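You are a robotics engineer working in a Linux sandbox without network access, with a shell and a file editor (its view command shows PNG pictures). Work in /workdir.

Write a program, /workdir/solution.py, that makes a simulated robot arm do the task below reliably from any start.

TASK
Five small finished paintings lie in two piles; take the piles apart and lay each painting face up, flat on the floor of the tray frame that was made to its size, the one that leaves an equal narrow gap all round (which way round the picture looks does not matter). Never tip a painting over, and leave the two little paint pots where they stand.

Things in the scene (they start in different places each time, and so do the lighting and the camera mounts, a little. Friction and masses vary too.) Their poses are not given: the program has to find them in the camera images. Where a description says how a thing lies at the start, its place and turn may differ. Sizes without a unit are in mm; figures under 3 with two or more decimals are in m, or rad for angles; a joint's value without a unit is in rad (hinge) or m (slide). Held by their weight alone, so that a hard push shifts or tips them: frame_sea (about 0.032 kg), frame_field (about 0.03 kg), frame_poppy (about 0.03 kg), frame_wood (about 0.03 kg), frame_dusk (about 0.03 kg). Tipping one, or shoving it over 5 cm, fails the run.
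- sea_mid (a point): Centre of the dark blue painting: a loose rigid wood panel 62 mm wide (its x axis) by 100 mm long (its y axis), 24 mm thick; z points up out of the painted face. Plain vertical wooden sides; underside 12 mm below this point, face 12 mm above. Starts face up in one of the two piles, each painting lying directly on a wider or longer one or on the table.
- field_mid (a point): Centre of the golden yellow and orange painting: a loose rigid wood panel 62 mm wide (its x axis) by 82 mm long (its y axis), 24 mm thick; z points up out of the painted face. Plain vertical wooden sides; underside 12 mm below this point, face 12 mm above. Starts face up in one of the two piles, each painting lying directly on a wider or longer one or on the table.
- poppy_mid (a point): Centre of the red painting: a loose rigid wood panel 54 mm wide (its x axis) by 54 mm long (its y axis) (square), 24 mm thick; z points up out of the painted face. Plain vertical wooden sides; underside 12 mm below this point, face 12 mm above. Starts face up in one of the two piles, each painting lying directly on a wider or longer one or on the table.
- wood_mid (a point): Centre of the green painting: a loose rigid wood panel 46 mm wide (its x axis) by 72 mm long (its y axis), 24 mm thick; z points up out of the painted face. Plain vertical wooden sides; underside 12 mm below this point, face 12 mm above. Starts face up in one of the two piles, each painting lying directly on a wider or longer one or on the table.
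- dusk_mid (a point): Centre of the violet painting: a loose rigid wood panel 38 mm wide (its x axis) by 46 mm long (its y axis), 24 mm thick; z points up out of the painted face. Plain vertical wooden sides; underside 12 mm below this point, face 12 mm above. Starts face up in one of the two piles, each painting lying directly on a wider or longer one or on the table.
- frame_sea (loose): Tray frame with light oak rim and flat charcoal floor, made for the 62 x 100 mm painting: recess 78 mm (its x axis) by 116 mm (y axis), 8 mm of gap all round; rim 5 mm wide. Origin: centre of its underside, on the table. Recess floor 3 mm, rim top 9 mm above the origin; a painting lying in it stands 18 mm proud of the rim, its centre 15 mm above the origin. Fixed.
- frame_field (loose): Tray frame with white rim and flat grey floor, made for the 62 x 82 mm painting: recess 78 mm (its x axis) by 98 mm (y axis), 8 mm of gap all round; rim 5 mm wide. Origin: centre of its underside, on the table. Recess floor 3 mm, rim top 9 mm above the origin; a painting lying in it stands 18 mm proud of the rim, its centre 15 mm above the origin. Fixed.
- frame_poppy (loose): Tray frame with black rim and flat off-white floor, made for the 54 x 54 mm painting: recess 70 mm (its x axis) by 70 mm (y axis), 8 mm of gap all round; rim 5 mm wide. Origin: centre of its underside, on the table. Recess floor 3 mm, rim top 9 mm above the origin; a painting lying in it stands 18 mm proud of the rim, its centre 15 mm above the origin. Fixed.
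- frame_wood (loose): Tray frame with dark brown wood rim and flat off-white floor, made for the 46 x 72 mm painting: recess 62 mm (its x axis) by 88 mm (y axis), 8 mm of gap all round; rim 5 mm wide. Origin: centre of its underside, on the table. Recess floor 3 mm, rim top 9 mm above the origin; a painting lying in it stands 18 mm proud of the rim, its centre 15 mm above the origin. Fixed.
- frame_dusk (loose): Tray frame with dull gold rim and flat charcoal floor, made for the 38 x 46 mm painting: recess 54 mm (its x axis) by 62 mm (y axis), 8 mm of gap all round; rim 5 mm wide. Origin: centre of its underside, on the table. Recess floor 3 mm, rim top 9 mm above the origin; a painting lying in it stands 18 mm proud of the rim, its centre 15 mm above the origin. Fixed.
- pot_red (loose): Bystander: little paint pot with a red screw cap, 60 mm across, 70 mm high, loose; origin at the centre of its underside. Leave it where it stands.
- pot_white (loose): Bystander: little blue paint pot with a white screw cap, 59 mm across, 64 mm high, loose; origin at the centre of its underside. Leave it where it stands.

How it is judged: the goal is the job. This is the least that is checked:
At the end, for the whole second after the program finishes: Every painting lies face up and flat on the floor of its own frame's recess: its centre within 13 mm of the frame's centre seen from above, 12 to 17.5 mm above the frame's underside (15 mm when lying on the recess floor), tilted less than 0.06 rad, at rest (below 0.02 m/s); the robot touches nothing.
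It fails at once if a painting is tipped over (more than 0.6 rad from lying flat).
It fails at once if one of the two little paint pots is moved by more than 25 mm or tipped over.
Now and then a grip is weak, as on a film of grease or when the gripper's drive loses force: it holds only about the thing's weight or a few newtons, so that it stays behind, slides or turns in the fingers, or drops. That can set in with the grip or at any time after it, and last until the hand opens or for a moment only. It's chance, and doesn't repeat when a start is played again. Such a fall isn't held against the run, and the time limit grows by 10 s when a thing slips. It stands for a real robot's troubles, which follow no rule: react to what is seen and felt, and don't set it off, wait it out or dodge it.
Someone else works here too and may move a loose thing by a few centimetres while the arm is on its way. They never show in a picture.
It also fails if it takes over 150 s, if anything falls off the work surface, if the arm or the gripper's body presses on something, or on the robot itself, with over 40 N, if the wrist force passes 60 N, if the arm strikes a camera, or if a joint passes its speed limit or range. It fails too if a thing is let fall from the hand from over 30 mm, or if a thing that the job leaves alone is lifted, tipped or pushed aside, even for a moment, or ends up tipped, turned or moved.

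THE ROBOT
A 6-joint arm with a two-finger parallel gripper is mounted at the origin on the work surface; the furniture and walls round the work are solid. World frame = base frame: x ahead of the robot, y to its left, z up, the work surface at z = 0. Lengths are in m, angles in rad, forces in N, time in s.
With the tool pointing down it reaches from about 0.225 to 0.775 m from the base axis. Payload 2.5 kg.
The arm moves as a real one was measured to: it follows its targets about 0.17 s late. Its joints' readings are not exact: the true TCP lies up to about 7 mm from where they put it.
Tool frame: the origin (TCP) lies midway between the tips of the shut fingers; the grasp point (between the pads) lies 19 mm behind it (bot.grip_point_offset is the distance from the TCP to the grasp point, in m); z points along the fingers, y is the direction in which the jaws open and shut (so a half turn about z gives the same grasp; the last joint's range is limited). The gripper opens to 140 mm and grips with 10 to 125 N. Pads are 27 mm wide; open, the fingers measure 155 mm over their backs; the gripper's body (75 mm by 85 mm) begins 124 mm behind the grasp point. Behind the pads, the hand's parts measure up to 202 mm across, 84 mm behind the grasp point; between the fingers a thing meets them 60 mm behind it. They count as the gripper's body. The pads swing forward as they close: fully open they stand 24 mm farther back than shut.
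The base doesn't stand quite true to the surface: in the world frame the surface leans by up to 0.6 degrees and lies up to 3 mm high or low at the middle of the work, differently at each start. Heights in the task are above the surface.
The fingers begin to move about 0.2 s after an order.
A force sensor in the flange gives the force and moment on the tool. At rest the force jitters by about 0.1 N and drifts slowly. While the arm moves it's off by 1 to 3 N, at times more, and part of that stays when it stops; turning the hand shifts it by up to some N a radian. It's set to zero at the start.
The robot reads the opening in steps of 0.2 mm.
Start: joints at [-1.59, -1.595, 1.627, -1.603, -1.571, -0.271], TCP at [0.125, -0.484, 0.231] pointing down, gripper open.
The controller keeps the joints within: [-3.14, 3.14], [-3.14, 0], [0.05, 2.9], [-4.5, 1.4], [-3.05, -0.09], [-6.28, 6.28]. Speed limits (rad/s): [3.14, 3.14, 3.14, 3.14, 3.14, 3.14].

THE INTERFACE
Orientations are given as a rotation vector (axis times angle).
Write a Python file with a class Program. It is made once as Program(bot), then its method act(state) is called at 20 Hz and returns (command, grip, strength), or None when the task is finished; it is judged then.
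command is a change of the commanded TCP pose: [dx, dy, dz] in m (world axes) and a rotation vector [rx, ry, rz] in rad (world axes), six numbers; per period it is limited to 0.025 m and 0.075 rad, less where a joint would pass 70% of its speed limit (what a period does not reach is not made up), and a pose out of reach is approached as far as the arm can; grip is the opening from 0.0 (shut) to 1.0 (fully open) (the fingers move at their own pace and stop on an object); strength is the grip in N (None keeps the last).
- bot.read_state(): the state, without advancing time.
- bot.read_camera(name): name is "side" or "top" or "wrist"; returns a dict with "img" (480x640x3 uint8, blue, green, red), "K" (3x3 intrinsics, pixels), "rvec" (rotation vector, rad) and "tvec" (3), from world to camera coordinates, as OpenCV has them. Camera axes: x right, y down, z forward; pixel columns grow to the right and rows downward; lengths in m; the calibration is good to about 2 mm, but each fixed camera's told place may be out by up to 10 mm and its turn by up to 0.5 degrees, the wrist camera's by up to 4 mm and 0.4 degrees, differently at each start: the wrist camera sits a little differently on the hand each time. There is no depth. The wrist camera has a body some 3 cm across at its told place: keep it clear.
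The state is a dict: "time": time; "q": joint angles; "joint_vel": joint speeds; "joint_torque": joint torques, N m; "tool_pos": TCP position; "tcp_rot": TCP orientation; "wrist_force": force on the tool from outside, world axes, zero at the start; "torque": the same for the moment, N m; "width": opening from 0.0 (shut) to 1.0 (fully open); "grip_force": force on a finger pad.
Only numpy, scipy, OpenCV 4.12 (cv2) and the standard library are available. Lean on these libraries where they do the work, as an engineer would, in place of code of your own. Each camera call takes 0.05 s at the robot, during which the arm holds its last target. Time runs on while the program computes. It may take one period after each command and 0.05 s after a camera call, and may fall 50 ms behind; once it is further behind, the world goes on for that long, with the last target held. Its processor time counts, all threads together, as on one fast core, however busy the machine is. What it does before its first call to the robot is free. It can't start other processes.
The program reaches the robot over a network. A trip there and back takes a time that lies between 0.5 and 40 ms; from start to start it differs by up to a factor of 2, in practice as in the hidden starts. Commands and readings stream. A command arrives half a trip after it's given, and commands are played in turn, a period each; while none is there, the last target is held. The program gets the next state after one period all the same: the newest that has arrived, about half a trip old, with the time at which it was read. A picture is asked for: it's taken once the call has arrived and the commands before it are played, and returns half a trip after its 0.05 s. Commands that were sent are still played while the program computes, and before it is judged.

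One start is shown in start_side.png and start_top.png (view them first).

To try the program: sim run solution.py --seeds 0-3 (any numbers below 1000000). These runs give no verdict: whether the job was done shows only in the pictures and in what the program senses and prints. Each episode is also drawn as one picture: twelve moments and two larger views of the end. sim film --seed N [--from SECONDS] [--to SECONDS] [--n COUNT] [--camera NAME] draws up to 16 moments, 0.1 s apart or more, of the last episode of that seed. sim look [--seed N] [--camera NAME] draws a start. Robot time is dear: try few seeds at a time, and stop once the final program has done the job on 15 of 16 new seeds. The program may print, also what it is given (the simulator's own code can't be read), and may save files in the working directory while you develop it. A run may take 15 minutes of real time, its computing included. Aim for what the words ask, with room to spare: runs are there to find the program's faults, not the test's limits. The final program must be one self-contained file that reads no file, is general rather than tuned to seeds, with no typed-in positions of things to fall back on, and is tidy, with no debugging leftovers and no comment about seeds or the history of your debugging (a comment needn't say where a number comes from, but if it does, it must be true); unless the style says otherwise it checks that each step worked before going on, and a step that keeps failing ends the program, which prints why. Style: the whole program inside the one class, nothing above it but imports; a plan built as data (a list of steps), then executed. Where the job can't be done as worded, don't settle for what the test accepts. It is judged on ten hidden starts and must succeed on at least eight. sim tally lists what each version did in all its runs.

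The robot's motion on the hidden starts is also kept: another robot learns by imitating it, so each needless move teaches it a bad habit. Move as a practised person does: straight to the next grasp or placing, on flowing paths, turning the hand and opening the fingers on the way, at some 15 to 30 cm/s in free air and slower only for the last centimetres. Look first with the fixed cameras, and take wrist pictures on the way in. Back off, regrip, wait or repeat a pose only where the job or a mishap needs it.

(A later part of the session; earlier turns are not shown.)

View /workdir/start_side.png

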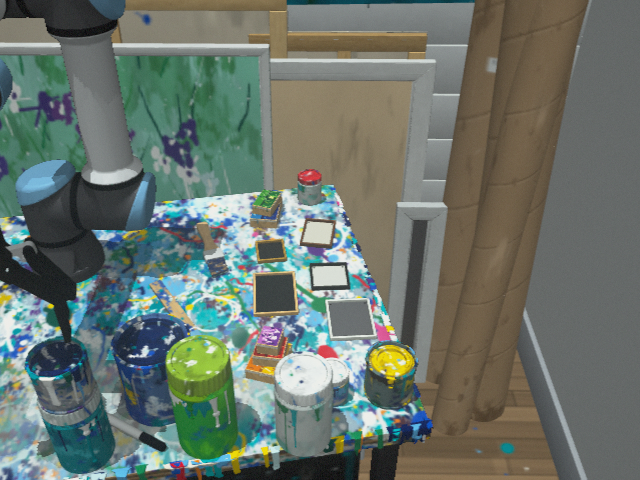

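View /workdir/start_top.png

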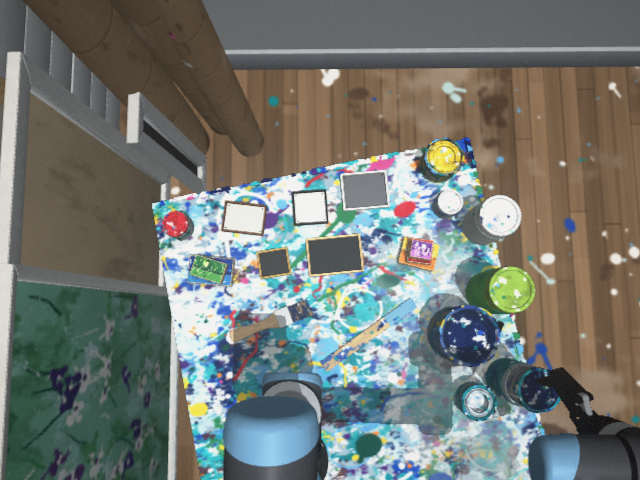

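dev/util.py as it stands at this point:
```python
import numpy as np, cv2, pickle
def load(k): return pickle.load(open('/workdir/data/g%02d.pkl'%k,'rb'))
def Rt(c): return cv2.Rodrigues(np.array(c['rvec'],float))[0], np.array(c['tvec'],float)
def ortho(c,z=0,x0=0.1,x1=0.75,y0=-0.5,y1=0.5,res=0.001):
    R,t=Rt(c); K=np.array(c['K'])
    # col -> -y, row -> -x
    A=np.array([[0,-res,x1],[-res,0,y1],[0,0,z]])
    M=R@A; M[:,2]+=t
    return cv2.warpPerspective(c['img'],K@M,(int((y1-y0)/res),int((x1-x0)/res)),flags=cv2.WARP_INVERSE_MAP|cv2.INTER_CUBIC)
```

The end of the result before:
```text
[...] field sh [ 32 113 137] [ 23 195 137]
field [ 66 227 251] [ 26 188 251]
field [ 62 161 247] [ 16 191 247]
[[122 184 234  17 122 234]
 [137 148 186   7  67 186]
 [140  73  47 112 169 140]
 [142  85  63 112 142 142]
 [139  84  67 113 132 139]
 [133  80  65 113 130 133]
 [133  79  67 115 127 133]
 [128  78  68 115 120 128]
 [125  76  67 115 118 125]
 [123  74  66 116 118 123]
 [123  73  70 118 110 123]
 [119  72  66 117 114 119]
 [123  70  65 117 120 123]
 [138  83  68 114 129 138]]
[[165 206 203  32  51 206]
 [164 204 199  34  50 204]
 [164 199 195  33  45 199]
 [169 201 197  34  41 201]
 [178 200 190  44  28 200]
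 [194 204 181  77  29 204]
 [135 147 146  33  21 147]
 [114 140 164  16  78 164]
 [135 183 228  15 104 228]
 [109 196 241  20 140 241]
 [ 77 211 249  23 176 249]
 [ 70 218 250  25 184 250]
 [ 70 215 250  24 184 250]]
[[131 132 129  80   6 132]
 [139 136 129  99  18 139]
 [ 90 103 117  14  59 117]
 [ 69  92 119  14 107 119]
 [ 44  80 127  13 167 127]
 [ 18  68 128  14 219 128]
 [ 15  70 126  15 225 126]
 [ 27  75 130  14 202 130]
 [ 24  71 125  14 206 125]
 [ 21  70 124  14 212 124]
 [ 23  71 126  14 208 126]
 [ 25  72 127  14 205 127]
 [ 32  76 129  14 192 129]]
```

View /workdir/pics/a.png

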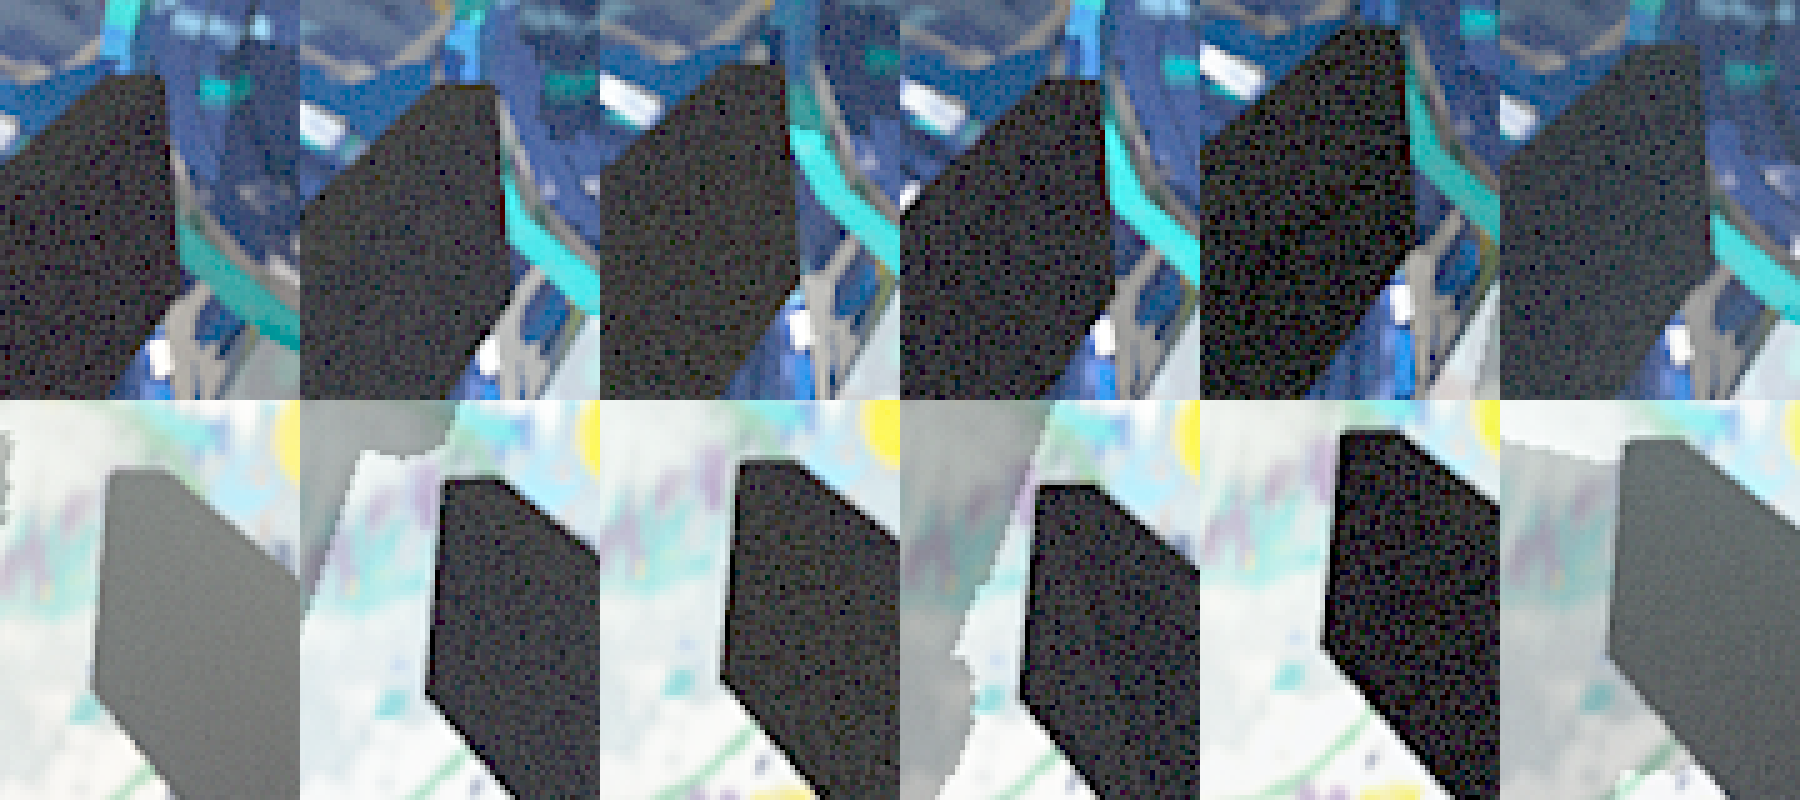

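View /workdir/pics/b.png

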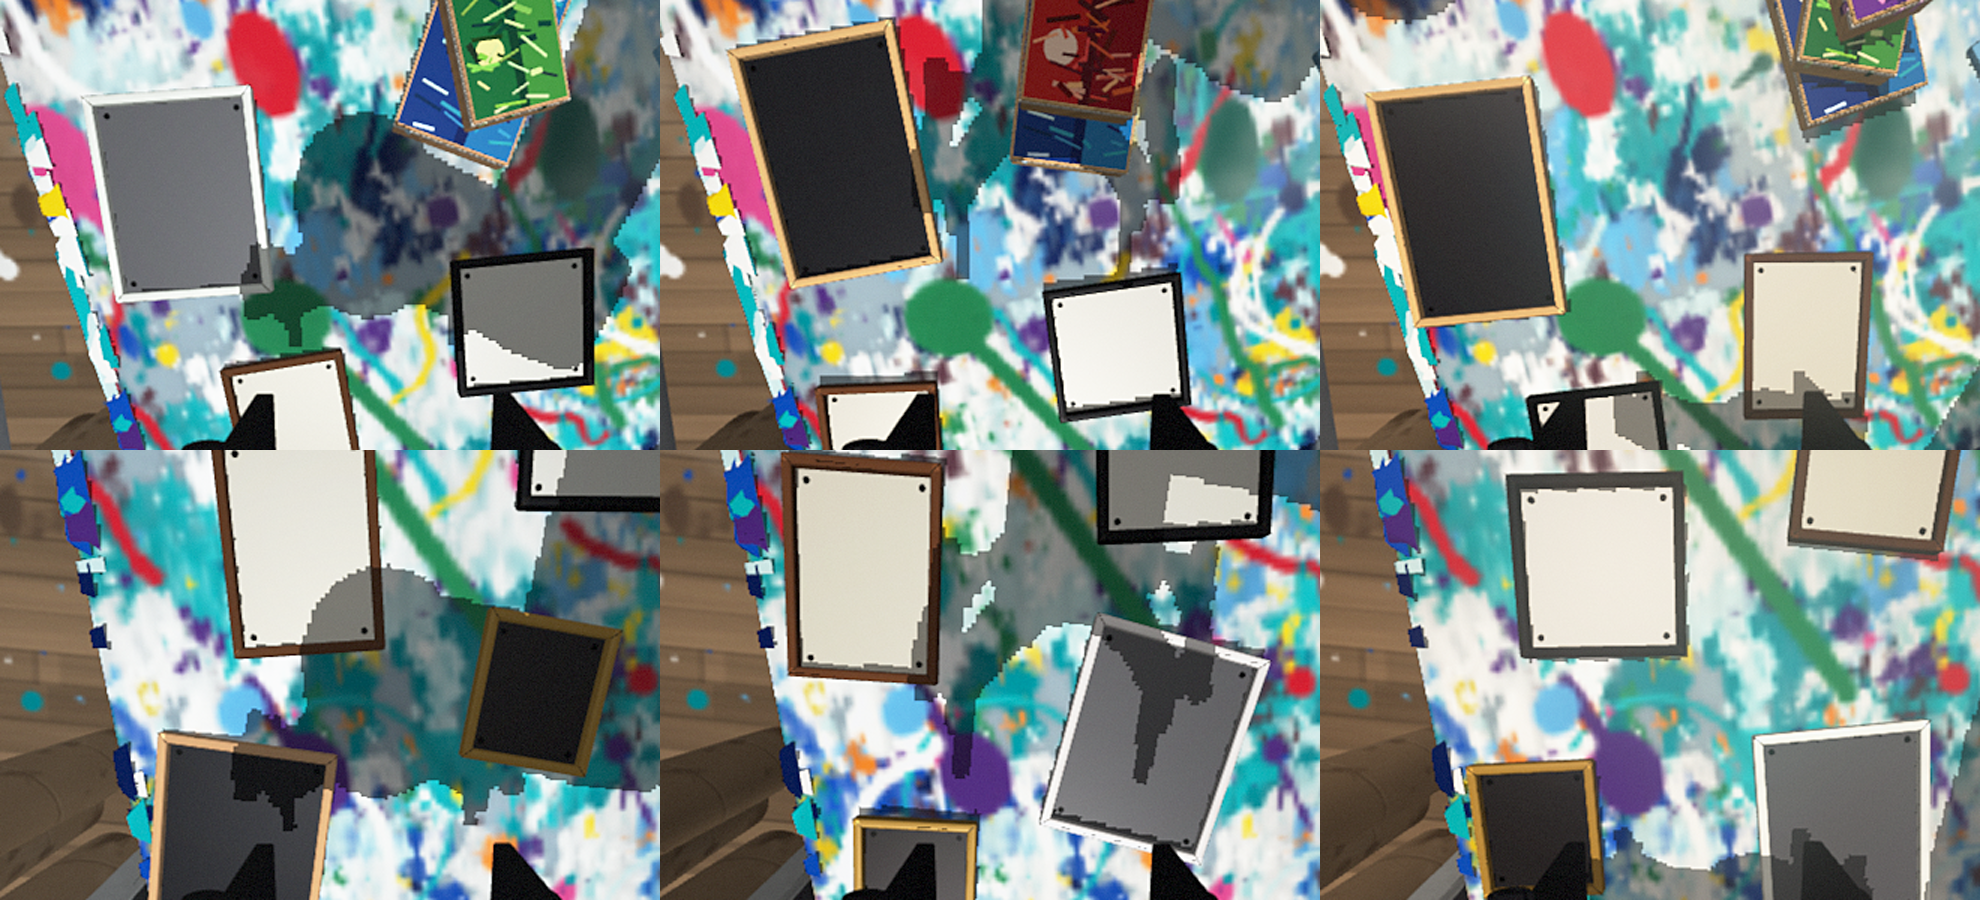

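```bash
cd /workdir; cat > solution.py <<'E'
import itertools
from types import SimpleNamespace

import cv2
import numpy as np
from scipy.optimize import least_squares
from scipy.spatial.transform import Rotation


class Program:
    """Takes two piles of paintings apart and lays each painting in its own frame.

    The top camera finds everything roughly and the plan is made from that. The wrist
    camera refines each grasp and placing on the way in. A pose is (x, y, z, yaw); for a
    painting z is that of its face, and at yaw 0 its width, or the jaws, lie along world x.
    """

    # name: width and length, hue range, saturation ramp, rim lighter (1) or darker (-1) than floor
    KINDS = {
        "dusk": ((0.038, 0.046), (128, 166), (25, 65), 1),
        "poppy": ((0.054, 0.054), (172, 188), (70, 130), -1),
        "wood": ((0.046, 0.072), (36, 80), (40, 90), -1),
        "field": ((0.062, 0.082), (9, 31), (110, 160), 1),
        "sea": ((0.062, 0.100), (99, 122), (40, 100), 1),
    }
    THICK = 0.024         # of a painting
    BORDER = 0.0017       # bare wood round the painted face
    GAP = 0.008           # between a painting and its frame's rim
    FLOOR = 0.003         # height of a frame's floor
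    RIM = 0.009           # height of a frame's rim
    POT_RADIUS = 0.030
    POT_HEIGHT = 0.070
    WORK_MID = (0.49, 0.0)        # the stretch of table in front of the arm that is searched
    WORK_HALF = (0.21, 0.38)

    DT = 0.05
    STROKE = 0.140        # full opening of the jaws
    PAD_HALF = 0.0135
    DOWN = np.array([[0.0, -1.0, 0.0], [-1.0, 0.0, 0.0], [0.0, 0.0, -1.0]])  # the tool at yaw 0

    def __init__(self, bot):
        self.bot = bot
        self.shift = np.zeros(3)

    # ------------------------------------------------------------------ geometry

    @staticmethod
    def _turn(yaw):
        c, s = np.cos(yaw), np.sin(yaw)
        return np.array([[c, -s, 0.0], [s, c, 0.0], [0.0, 0.0, 1.0]])

    @staticmethod
    def _wrap(angle, period=np.pi):
        return (angle + period / 2) % period - period / 2

    @staticmethod
    def _project(view, points):
        q = np.asarray(points) @ view.P[:, :3].T + view.P[:, 3]
        return q[..., :2] / q[..., 2:]

    def _corners(self, pose, size):
        square = np.array([[1, 1, 0], [-1, 1, 0], [-1, -1, 0], [1, -1, 0]])
        return (square * [size[0] / 2, size[1] / 2, 0]) @ self._turn(pose[3]).T + pose[:3]

    @staticmethod
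    def _tip_setback(opening):
        """How far behind the TCP the fingertips stand: they swing on links."""
        return 0.1 - np.sqrt(0.1 ** 2 - (opening / 2 - 0.005) ** 2)

    # ------------------------------------------------------------------ pictures

    def _view(self, shot):
        rot = Rotation.from_rotvec(shot["rvec"]).as_matrix()
        tvec = np.asarray(shot["tvec"], float)
        img = shot["img"]
        return SimpleNamespace(img=img, hsv=cv2.cvtColor(img, cv2.COLOR_BGR2HSV),
                               K=np.asarray(shot["K"]), rot=rot, tvec=tvec, eye=-rot.T @ tvec,
                               P=shot["K"] @ np.c_[rot, tvec],
                               free=np.ones(img.shape[:2], np.float32))

    def _hide_painting(self, view, free, pose, size):
        """Mark the pixels behind a painting as telling nothing."""
        top = self._corners(pose, size)
        outline = self._project(view, np.r_[top, top - [0, 0, self.THICK]])
        hull = cv2.convexHull(np.round(outline * 16).astype(np.int32))
        cv2.fillConvexPoly(free, hull, 0.0, shift=4)

    def _paint_map(self, view, name):
        """How much each pixel has a painting's colour, 0 to 1, whatever the shadows."""
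        _, (h0, h1), (s0, s1), _ = self.KINDS[name]
        levels = np.arange(256)
        off = np.abs(self._wrap(levels - (h0 + h1) / 2, 180))
        by_hue = np.clip(((h1 - h0) / 2 - off) / 4 + 0.5, 0, 1).astype(np.float32)
        by_sat = np.interp(levels, (s0, s1), (0, 1)).astype(np.float32)
        by_val = np.interp(levels, (25, 45), (0, 1)).astype(np.float32)
        h, s, v = cv2.split(view.hsv)
        return cv2.LUT(h, by_hue) * cv2.LUT(s, by_sat) * cv2.LUT(v, by_val)

    def _frame_maps(self, view, name):
        """A map that steps down from a frame's floor to its rim, and one of colourless pixels."""
        levels = np.arange(256)
        _, s, v = cv2.split(view.hsv)
        step = cv2.LUT(v, (-self.KINDS[name][3] * np.log(levels + 8.0) / 0.4).astype(np.float32))
        chroma = cv2.multiply(s, v, scale=1 / 255)
        return step, cv2.LUT(chroma, np.interp(levels, (30, 50), (1, 0)).astype(np.float32))

    def _search(self, view, maps, size, centre, reach, yaws, cell=0.002):
        """The best level rectangle within reach of centre: returns (score, pose).

        maps are: one that steps down by 1 across the outline, one that is 1 inside it, and
        one that is 0 where the view is blocked.
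        """
        nx, ny = (int(round(side / 2 / cell)) for side in size)
        sx, sy = size[0] / 2 / nx, size[1] / 2 / ny
        best = (-np.inf, None)
        for yaw in yaws:
            turn = self._turn(yaw)
            span = np.abs(turn[:2, :2].T) @ reach if np.ndim(reach) else (reach, reach)
            rx, ry = int(span[0] / sx) + 1, int(span[1] / sy) + 1
            mx, my = rx + nx + 1, ry + ny + 1
            grid = np.c_[turn[:, 0] * sx, turn[:, 1] * sy, centre[:3] - turn @ [mx * sx, my * sy, 0]]
            warp = view.P @ np.r_[grid, [[0, 0, 1]]]
            step, fill, free = (cv2.warpPerspective(m, warp, (2 * mx + 1, 2 * my + 1),
                                                    flags=cv2.WARP_INVERSE_MAP | cv2.INTER_LINEAR)
                                for m in maps)
            score = 0.5 * cv2.blur(fill, (2 * nx - 1, 2 * ny - 1))[ny + 1:-ny - 1, nx + 1:-nx - 1]
            score += self._side_score(step, free, nx, ny)
            score += self._side_score(cv2.transpose(step), cv2.transpose(free), ny, nx).T
            ix, iy = np.arange(-rx, rx + 1) * sx, np.arange(-ry, ry + 1)[:, None] * sy
            if np.ndim(reach):
                for row, limit in zip(turn, reach):
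                    score[np.abs(row[0] * ix + row[1] * iy) > limit] = -1
            _, top, _, (i, j) = cv2.minMaxLoc(score)
            if top > best[0]:
                best = (top, np.r_[centre[:3] + turn @ [ix[i], iy[j, 0], 0], yaw])
        return best

    @staticmethod
    def _side_score(step, free, nx, ny):
        """Evidence for a rectangle's left and right sides; a side in view but absent counts against."""
        seen = cv2.min(free[:, :-2], free[:, 2:])
        drop = np.clip(step[:, :-2] - step[:, 2:], -1, 1) * seen
        drop, seen = (cv2.blur(m, (1, 2 * ny - 1))[ny + 1:-ny - 1] for m in (drop, seen))
        both = drop[:, 2 * nx:] - drop[:, :-2 * nx] - 0.25 * (seen[:, 2 * nx:] + seen[:, :-2 * nx])
        return both * (ny / (2 * (nx + ny)))

    def _edges(self, view, step, free, points, outward, reach):
        """Find where step falls most steeply across each model point, within reach pixels.

        Returns the pixels found, the image normals, and which were in view and which found.
        """
        at = self._project(view, points)
        normal = self._project(view, points + 0.001 * outward) - at
        normal /= np.linalg.norm(normal, axis=1, keepdims=True)
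        offsets = np.arange(-reach - 1.5, reach + 1.6, 0.5)
        lines = (at[:, None] + offsets[:, None] * normal[:, None]).astype(np.float32)
        values, seen = (cv2.remap(m, lines, None, cv2.INTER_LINEAR) for m in (step, free))
        fall = values[:, :-4] - values[:, 4:]
        fall[np.minimum(seen[:, :-4], seen[:, 4:]) < 0.9] = 0
        peak = fall[:, 1:-1].argmax(axis=1) + 1
        near = np.abs(np.arange(fall.shape[1]) - peak[:, None]) <= 2
        weight = np.maximum(fall, 1e-6) * near
        offset = (weight @ offsets[2:-2]) / weight.sum(axis=1)
        mid = len(offsets) // 2
        in_view = seen[:, mid - 3:mid + 4].min(axis=1) > 0.9
        found = in_view & (fall[np.arange(len(at)), peak] > 0.35)
        return at + offset[:, None] * normal, normal, in_view, found

    def _fit(self, view, step, free, size, pose, slack):
        """Fit a rectangle to its edges. slack: how far z and the two tilts may well stray.

        Returns the pose, the tilts about its own axes, the share of the outline in view that
        matches, and the matched length on each side (+x, -x, +y, -y).
        """
        points, outward, side = [], [], []
        for k, (axis, sign) in enumerate(itertools.product((0, 1), (1, -1))):
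            half = size[1 - axis] / 2 - 0.003
            for along in np.linspace(-half, half, int(half / 0.00125) + 1):
                normal = np.eye(3)[axis] * sign
                points.append(normal * size[axis] / 2 + np.eye(3)[1 - axis] * along)
                outward.append(normal)
                side.append(k)
        points, outward, side = np.array(points), np.array(outward), np.array(side)

        def rotation(x):
            return self._turn(x[3]) @ cv2.Rodrigues(np.r_[x[4:], 0.0])[0]

        def misses(x):
            return ((self._project(view, points @ rotation(x).T + x[:3]) - pixels) * normals).sum(axis=1)

        x0 = np.r_[pose, 0.0, 0.0]
        spread = np.array([0.05, 0.05, slack[0], 1.0, slack[1], slack[1]])
        x = x0
        for reach in (4.0, 2.0):
            rot = rotation(x)
            pixels, normals, in_view, found = self._edges(
                view, step, free, points @ rot.T + x[:3], outward @ rot.T, reach)
            x = least_squares(lambda x: np.r_[self._soften(misses(x)) * found, (x - x0) / spread],
                              x, method="lm", x_scale=spread, ftol=1e-3).x
        good = found & (np.abs(misses(x)) < 1.2)
        return SimpleNamespace(pose=x[:4], tilt=x[4:], share=good.sum() / max(in_view.sum(), 1),
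                               sides=np.bincount(side[good], minlength=4) * 0.0025)

    @staticmethod
    def _soften(miss):
        """Pixel misses rescaled so that least squares gives outliers little weight."""
        return np.sign(miss) * np.sqrt(np.log1p((miss / 0.6) ** 2))

    def _yaws(self, name, around=0.0, within=np.pi):
        width, length = self.KINDS[name][0]
        within = min(within, np.pi / 4 if width == length else np.pi / 2)
        return around + np.linspace(-within, within, 2 * int(np.ceil(within / 0.11)) + 1)

    def _find_painting(self, view, name, guess, reach, within=np.pi, heights=(0.0,), slack=(0.02, 0.002)):
        """A painting's pose near guess, or None."""
        size = np.array(self.KINDS[name][0]) - 2 * self.BORDER
        paint = self._paint_map(view, name)
        maps = (paint, paint * view.free, view.free)
        _, pose = max((self._search(view, maps, size, guess + [0, 0, dz, 0], reach,
                                    self._yaws(name, guess[3], within)) for dz in heights),
                      key=lambda hit: hit[0])
        fit = self._fit(view, paint, view.free, size, pose, slack)
        return fit

    def _find_frame(self, view, name, guess, reach, within=np.pi, free=None):
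        """A frame's pose near guess, or None."""
        free = view.free if free is None else free
        size = np.array(self.KINDS[name][0]) + 2 * self.GAP
        step, plain = self._frame_maps(view, name)
        maps = (step, plain * free + 0.8 * (1 - free), free)
        _, pose = self._search(view, maps, size, guess, reach, self._yaws(name, guess[3], within))
        fit = self._fit(view, step, free, size, pose, (0.0002, 0.002))
        return fit
E
cat > dev/t1.py <<'E'
import sys,time,glob; sys.path.insert(0,'/workdir')
from util import *
from solution import Program
cv2.setNumThreads(1)
p=Program(None)
out=[]
shots=[load(k)['top'] for k in range(12)]
for c in shots:
    v=p._view(c); t=time.process_time(); res=[]
    for n in p.KINDS:
        f=p._find_frame(v,n,np.r_[p.WORK_MID,0.006,0],np.array(p.WORK_HALF)); res.append((n,f.pose,np.array(p.KINDS[n][0])+.016,round(f.share,2)))
    t1=time.process_time()
    free=v.free.copy()
    for n in p.KINDS:
        size=np.array(p.KINDS[n][0])-2*p.BORDER
        m=p._paint_map(v,n)
        z={'dusk':.072,'poppy':.048,'wood':.048}.get(n,.024)
        s,pose=p._search(v,(m,m*free+0.8*(1-free),free),size,np.r_[p.WORK_MID,z],np.array(p.WORK_HALF),p._yaws(n))
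        p._hide_painting(v,free,pose,size); res.append((n,pose,size,round(s,2)))
    print([r[3] for r in res],round(t1-t,2),round(time.process_time()-t1,2))
    im=cv2.resize(v.img,None,fx=2.5,fy=2.5,interpolation=cv2.INTER_CUBIC)
    for n,pose,size,s in res: cv2.polylines(im,[np.round((p._project(v,p._corners(pose,size))+.5)*2.5-.5).astype(np.int32)],True,(255,0,255) if pose[2]<.01 else (0,0,0),1)
    out.append(im[330:780,380:1220])
cv2.imwrite('../pics/a.png',np.vstack([np.hstack(out[i:i+2]) for i in range(0,6,2)]))
cv2.imwrite('../pics/b.png',np.vstack([np.hstack(out[i:i+2]) for i in range(6,12,2)]))
E
cd dev; python3 t1.py
```

View /workdir/pics/a.png

View /workdir/pics/b.png

```text
[np.float64(1.0), np.float64(1.0), np.float64(1.0), np.float64(1.0), np.float64(1.0), 0.98, 1.05, 0.81, 0.77, 0.76] 2.36 2.2
[np.float64(1.0), np.float64(1.0), np.float64(1.0), np.float64(1.0), np.float64(1.0), 0.91, 0.76, 1.05, 0.67, 0.74] 2.2 2.14
[np.float64(1.0), np.float64(1.0), np.float64(0.99), np.float64(1.0), np.float64(1.0), 0.94, 0.78, 0.97, 0.63, 0.82] 2.15 2.05
[np.float64(1.0), np.float64(1.0), np.float64(0.99), np.float64(1.0), np.float64(1.0), 0.94, 0.96, 0.78, 0.72, 0.78] 2.41 2.07
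[np.float64(1.0), np.float64(1.0), np.float64(1.0), np.float64(1.0), np.float64(1.0), 0.85, 0.72, 0.95, 0.68, 0.65] 2.05 1.98
[np.float64(1.0), np.float64(1.0), np.float64(1.0), np.float64(1.0), np.float64(1.0), 0.96, 1.02, 0.79, 0.71, 0.86] 2.31 2.37
[np.float64(1.0), np.float64(1.0), np.float64(1.0), np.float64(0.78), np.float64(1.0), 0.77, 1.01, 0.72, 0.31, 0.72] 2.74 2.1
[np.float64(1.0), np.float64(1.0), np.float64(1.0), np.float64(1.0), np.float64(1.0), 0.89, 0.83, 0.99, 0.67, 0.72] 2.18 2.44
[np.float64(1.0), np.float64(1.0), np.float64(1.0), np.float64(1.0), np.float64(1.0), 0.92, 0.95, 0.7, 0.67, 0.77] 2.33 2.07
[np.float64(1.0), np.float64(1.0), np.float64(1.0), np.float64(1.0), np.float64(1.0), 0.91, 0.77, 0.96, 0.62, 0.86] 2.26 2.33
[np.float64(1.0), np.float64(1.0), np.float64(1.0), np.float64(1.0), np.float64(1.0), 1.01, 1.04, 0.78, 0.66, 0.67] 2.39 2.32
[np.float64(1.0), np.float64(1.0), np.float64(0.94), np.float64(1.0), np.float64(1.0), 1.01, 1.06, 0.79, 0.76, 0.81] 2.2 2.54
```

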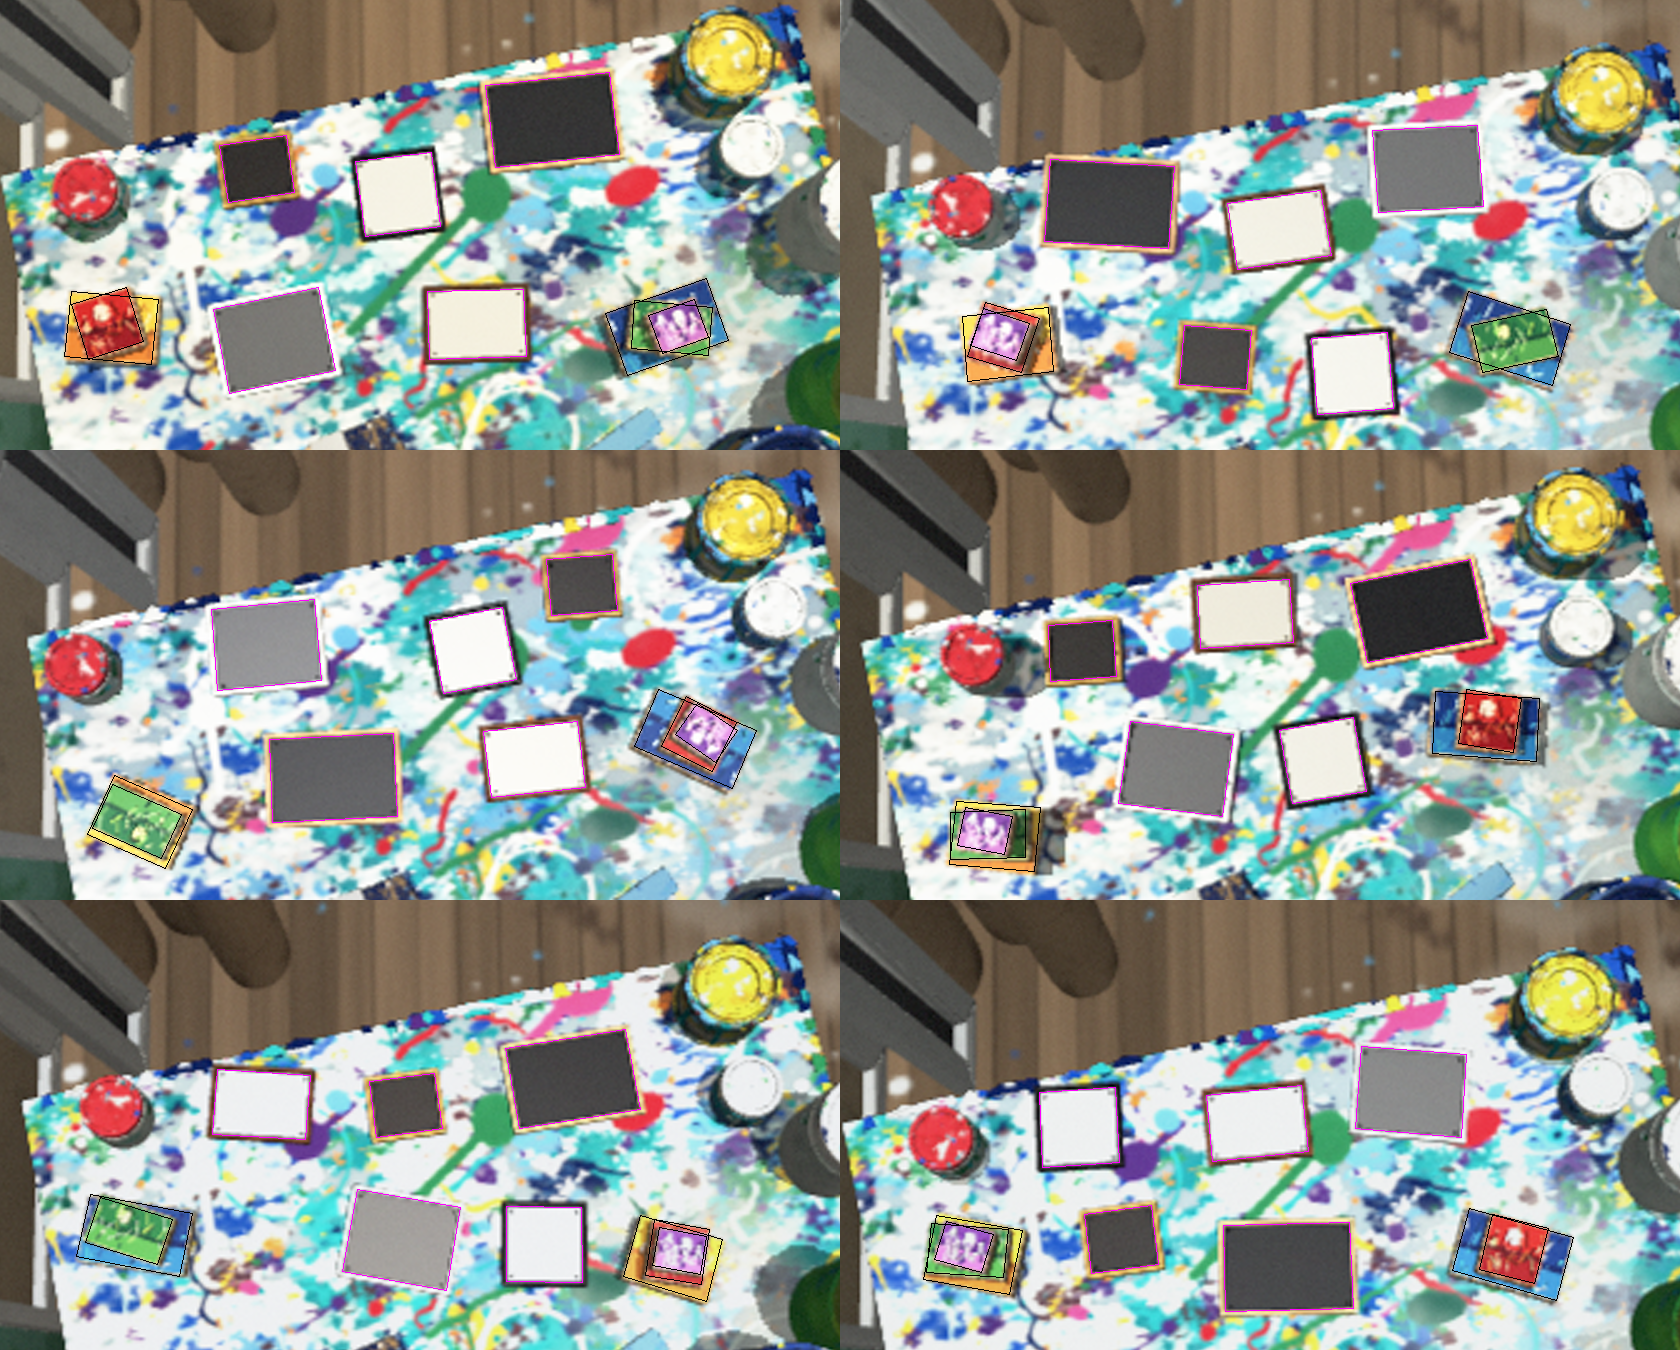

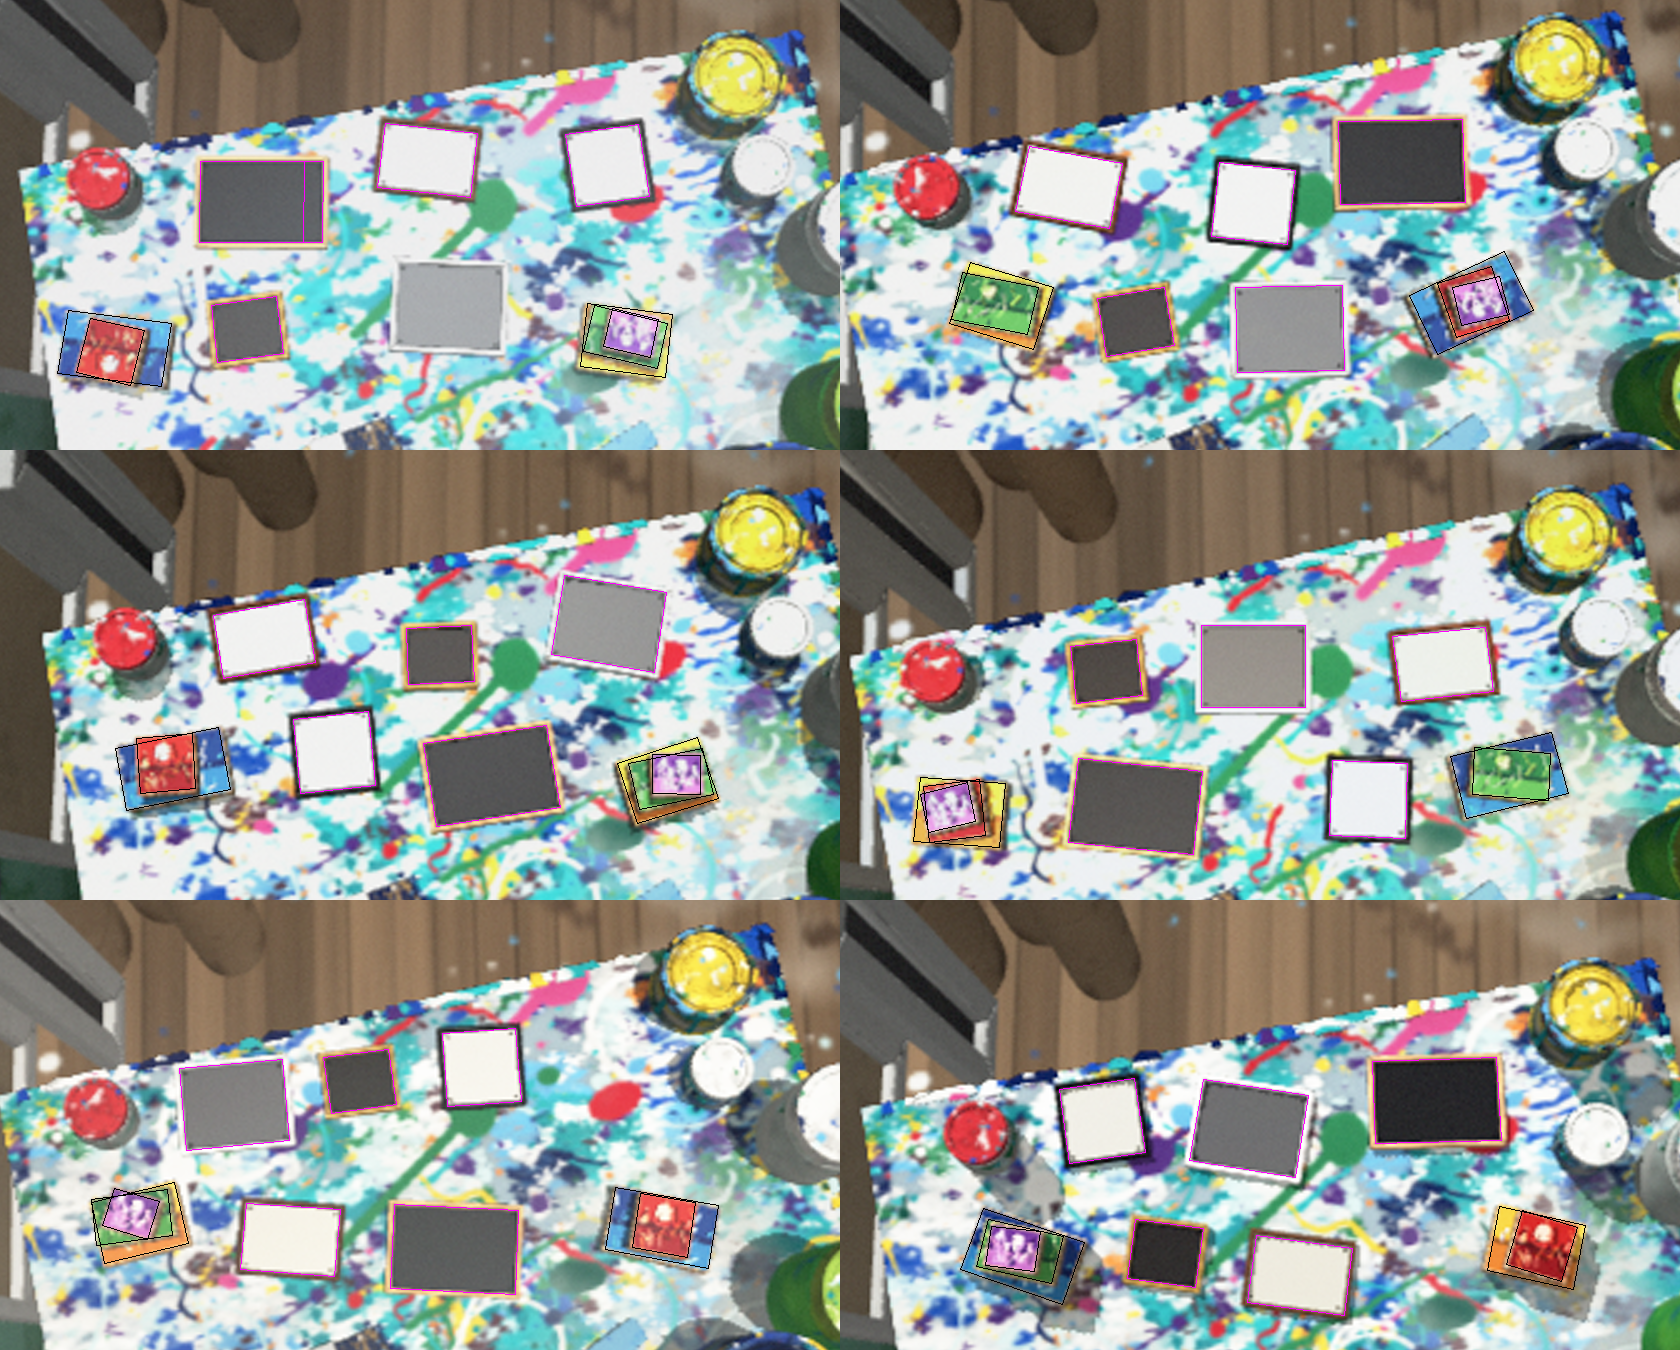

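```bash
cd /workdir/dev; cat > t2.py <<'E'
import sys,time,glob; sys.path.insert(0,'/workdir')
from util import *
from solution import Program
from scipy.optimize import least_squares
cv2.setNumThreads(1)
np.set_printoptions(precision=2,suppress=True,linewidth=160)
p=Program(None)
fs=sorted(glob.glob('../data/f*.pkl'))
W=[[c for c in pickle.load(open(f,'rb'))[0] if c['name']=='wrist'] for f in fs]
d=load(0); v=p._view(d['wrist']); Rh=cv2.Rodrigues(d['st']['tcp_rot'])[0]
mR=v.rot@Rh; mt=v.rot@d['st']['tool_pos']+v.tvec
def cal(c,w):
    v=p._view(c); v.P=v.K@np.c_[mR,mt]
    step=-cv2.split(v.hsv)[2].astype(np.float32); step=-np.log(-step+30)/0.6
    pts=[];out=[]
    z=-p._tip_setback(w)
    for s in (1,-1):
        for x in np.linspace(-.010,.010,11): pts.append((x,s*w/2,z)); out.append((0,-s,0))
        for y in np.linspace(.0015,.005,4): pts.append((.0135,s*(w/2+y),z)); out.append((1,0,0))
    pts=np.array(pts);out=np.array(out,float); x=np.zeros(3)
    for reach in (10,8,3):
        px,n,iv,f=p._edges(v,step,v.free,pts+x,out,reach)
        m=lambda x:((p._project(v,pts+x)-px)*n).sum(1)
        x=least_squares(lambda x:p._soften(m(x))*f if reach<5 else m(x)*f,x,loss='soft_l1').x
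    return np.r_[x*1000,(f&(abs(m(x))<1)).mean()]
r=np.array([cal(load(k)['wrist'],.14) for k in range(12)]); print(r,r.mean(0))
for w in W:
    print()
    for c in w: print(round(c['st']['width'],2),cal(c,c['st']['width']*.14))
# painting fits
for w,names in zip(W,[('wood','dusk'),('poppy','dusk'),('dusk','poppy')]):
  for n,idx,y in ((names[0],(2,3,4,5,6),-.26),(names[1],(11,12,13,14),.24)):
    for i in idx:
      v=p._view(w[i]); t=time.process_time()
      f=p._find_painting(v,n,np.array([.43,y,.072 if n=='dusk' else .048,0]),.05)
      print(n,i,f.pose*[1e3,1e3,1e3,57.3],round(f.share,2),f.sides*1e3,round(time.process_time()-t,3))
E
python3 t2.py
```

```text
[[-0.65 -3.36 -0.94  1.  ]
 [-1.58  0.28 -1.69  1.  ]
 [ 0.92 -0.64 -2.25  0.97]
 [-1.89  0.25  0.03  0.87]
 [ 3.5   0.51  0.9   0.93]
 [ 1.68 -0.54  2.82  1.  ]
 [ 0.5   0.51 -3.58  1.  ]
 [ 0.4  -1.46 -1.6   1.  ]
 [ 1.01  1.18 -1.27  1.  ]
 [-0.08 -1.64 -1.54  0.83]
 [-1.34 -3.27  1.47  1.  ]
 [-2.25  1.03  0.72  0.97]] [ 0.02 -0.6  -0.58  0.96]

1.0 [-1.6   0.28 -1.6   1.  ]
1.0 [-1.6   0.29 -1.59  1.  ]
1.0 [-1.61  0.27 -1.55  1.  ]
0.62 [-1.44  0.27 -2.25  1.  ]
0.62 [-1.44  0.26 -2.2   1.  ]
0.62 [-1.37  0.26 -2.28  1.  ]
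0.62 [-1.4   0.26 -2.15  1.  ]
0.62 [-1.44  0.24 -2.34  0.93]
0.62 [-1.11  0.25 -2.77  0.87]
0.62 [-1.45  0.32 -2.06  1.  ]
0.62 [-1.44  0.34 -2.13  1.  ]
0.62 [-1.44  0.25 -2.29  1.  ]
0.62 [-1.39  0.27 -2.45  1.  ]
0.62 [-1.39  0.25 -2.44  1.  ]
0.62 [-1.47  0.27 -2.23  1.  ]

1.0 [-1.92  0.26  0.14  0.87]
1.0 [-1.91  0.23  0.25  0.9 ]
1.0 [-2.37  0.21  0.08  0.87]
0.62 [-2.02  0.25 -0.57  1.  ]
0.62 [-2.03  0.24 -0.6   1.  ]
0.62 [-2.    0.24 -0.71  1.  ]
0.62 [-2.02  0.24 -0.71  1.  ]
0.62 [-1.8   0.23 -0.56  0.9 ]
0.62 [-3.49  1.31  4.06  0.73]
0.62 [-2.09  0.27 -0.43  1.  ]
0.62 [-1.83  0.3  -0.66  0.97]
0.62 [-2.05  0.23 -0.72  1.  ]
0.62 [-1.96  0.25 -0.76  1.  ]
0.62 [-1.99  0.24 -0.74  1.  ]
0.62 [-2.14  0.26 -0.51  1.  ]

1.0 [-0.67 -3.34 -0.84  1.  ]
1.0 [-0.81 -3.35 -0.88  1.  ]
1.0 [-0.68 -3.4  -0.92  1.  ]
0.62 [-0.8  -3.38 -1.09  1.  ]
0.62 [-0.86 -3.39 -1.12  1.  ]
0.62 [-0.85 -3.35 -1.13  0.97]
0.62 [-0.83 -3.39 -1.16  0.97]
0.62 [-0.8  -3.42 -1.22  0.9 ]
0.62 [-0.45 -3.42 -1.41  0.83]
0.62 [-2.42 -2.25  4.3   0.83]
0.62 [-2.79 -2.08  5.43  0.83]
0.62 [-0.78 -3.38 -1.23  1.  ]
0.62 [-0.78 -3.38 -1.31  1.  ]
0.62 [-0.8  -3.4  -1.35  1.  ]
0.62 [-0.84 -3.41 -1.19  1.  ]
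wood 2 [ 442.2  -263.82   54.96   14.54] 0.99 [65.  65.  35.  37.5] 0.062
wood 3 [ 442.9  -263.6    54.6    14.41] 0.98 [65. 65. 35. 35.] 0.062
wood 4 [ 442.97 -263.54   54.67   14.63] 0.99 [65.  65.  37.5 35. ] 0.062
wood 5 [ 442.51 -263.47   55.03   14.5 ] 0.99 [65.  65.  35.  37.5] 0.062
wood 6 [ 442.43 -263.44   55.19   14.42] 0.99 [65.  65.  37.5 35. ] 0.062
dusk 11 [441.51 191.48  83.2  -20.62] 1.0 [37.5 37.5 30.  30. ] 0.057
dusk 12 [441.61 191.58  84.23 -20.8 ] 1.0 [37.5 37.5 30.  30. ] 0.058
dusk 13 [441.53 192.4   83.46 -20.53] 1.0 [37.5 37.5 30.  30. ] 0.069
dusk 14 [441.5 192.7  83.5 -20.7] 1.0 [37.5 37.5 30.  30. ] 0.084
poppy 2 [ 478.2  -259.23   47.93   -7.74] 1.0 [45. 45. 45. 45.] 0.059
poppy 3 [ 479.3  -258.44   47.58   -7.91] 1.0 [45. 45. 45. 45.] 0.053
poppy 4 [ 478.82 -258.43   48.48   -7.85] 1.0 [45. 45. 45. 45.] 0.048
poppy 5 [ 478.91 -258.15   48.04   -7.8 ] 0.96 [45.  45.  37.5 45. ] 0.048
poppy 6 [ 478.91 -258.26   49.61   -7.82] 0.93 [45.  45.  32.5 45. ] 0.049
dusk 11 [390.21 198.83  77.09  -9.71] 1.0 [37.5 37.5 30.  30. ] 0.073
dusk 12 [390.45 198.63  76.48  -9.7 ] 1.0 [37.5 37.5 30.  30. ] 0.062
dusk 13 [390.3  199.95  75.83  -9.84] 1.0 [37.5 37.5 30.  30. ] 0.062
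dusk 14 [390.25 199.36  76.51  -9.76] 1.0 [37.5 37.5 30.  30. ] 0.065
dusk 2 [ 425.82 -284.99   75.05   19.73] 1.0 [37.5 37.5 30.  30. ] 0.064
dusk 3 [ 426.16 -285.45   76.58   19.33] 1.0 [37.5 37.5 30.  30. ] 0.082
dusk 4 [ 426.27 -285.26   75.54   19.1 ] 1.0 [37.5 37.5 30.  30. ] 0.084
dusk 5 [ 426.04 -285.26   77.09   19.26] 1.0 [37.5 37.5 30.  30. ] 0.081
dusk 6 [ 426.05 -285.3    77.17   19.23] 1.0 [37.5 37.5 30.  30. ] 0.081
poppy 11 [439.31 218.72  52.59  15.94] 1.0 [45. 45. 45. 45.] 0.05
poppy 12 [439.45 218.6   53.46  15.8 ] 1.0 [45. 45. 45. 45.] 0.049
poppy 13 [439.44 218.98  53.26  15.69] 1.0 [45. 45. 45. 45.] 0.05
poppy 14 [439.41 219.19  53.22  15.72] 1.0 [45. 45. 45. 45.] 0.052
```

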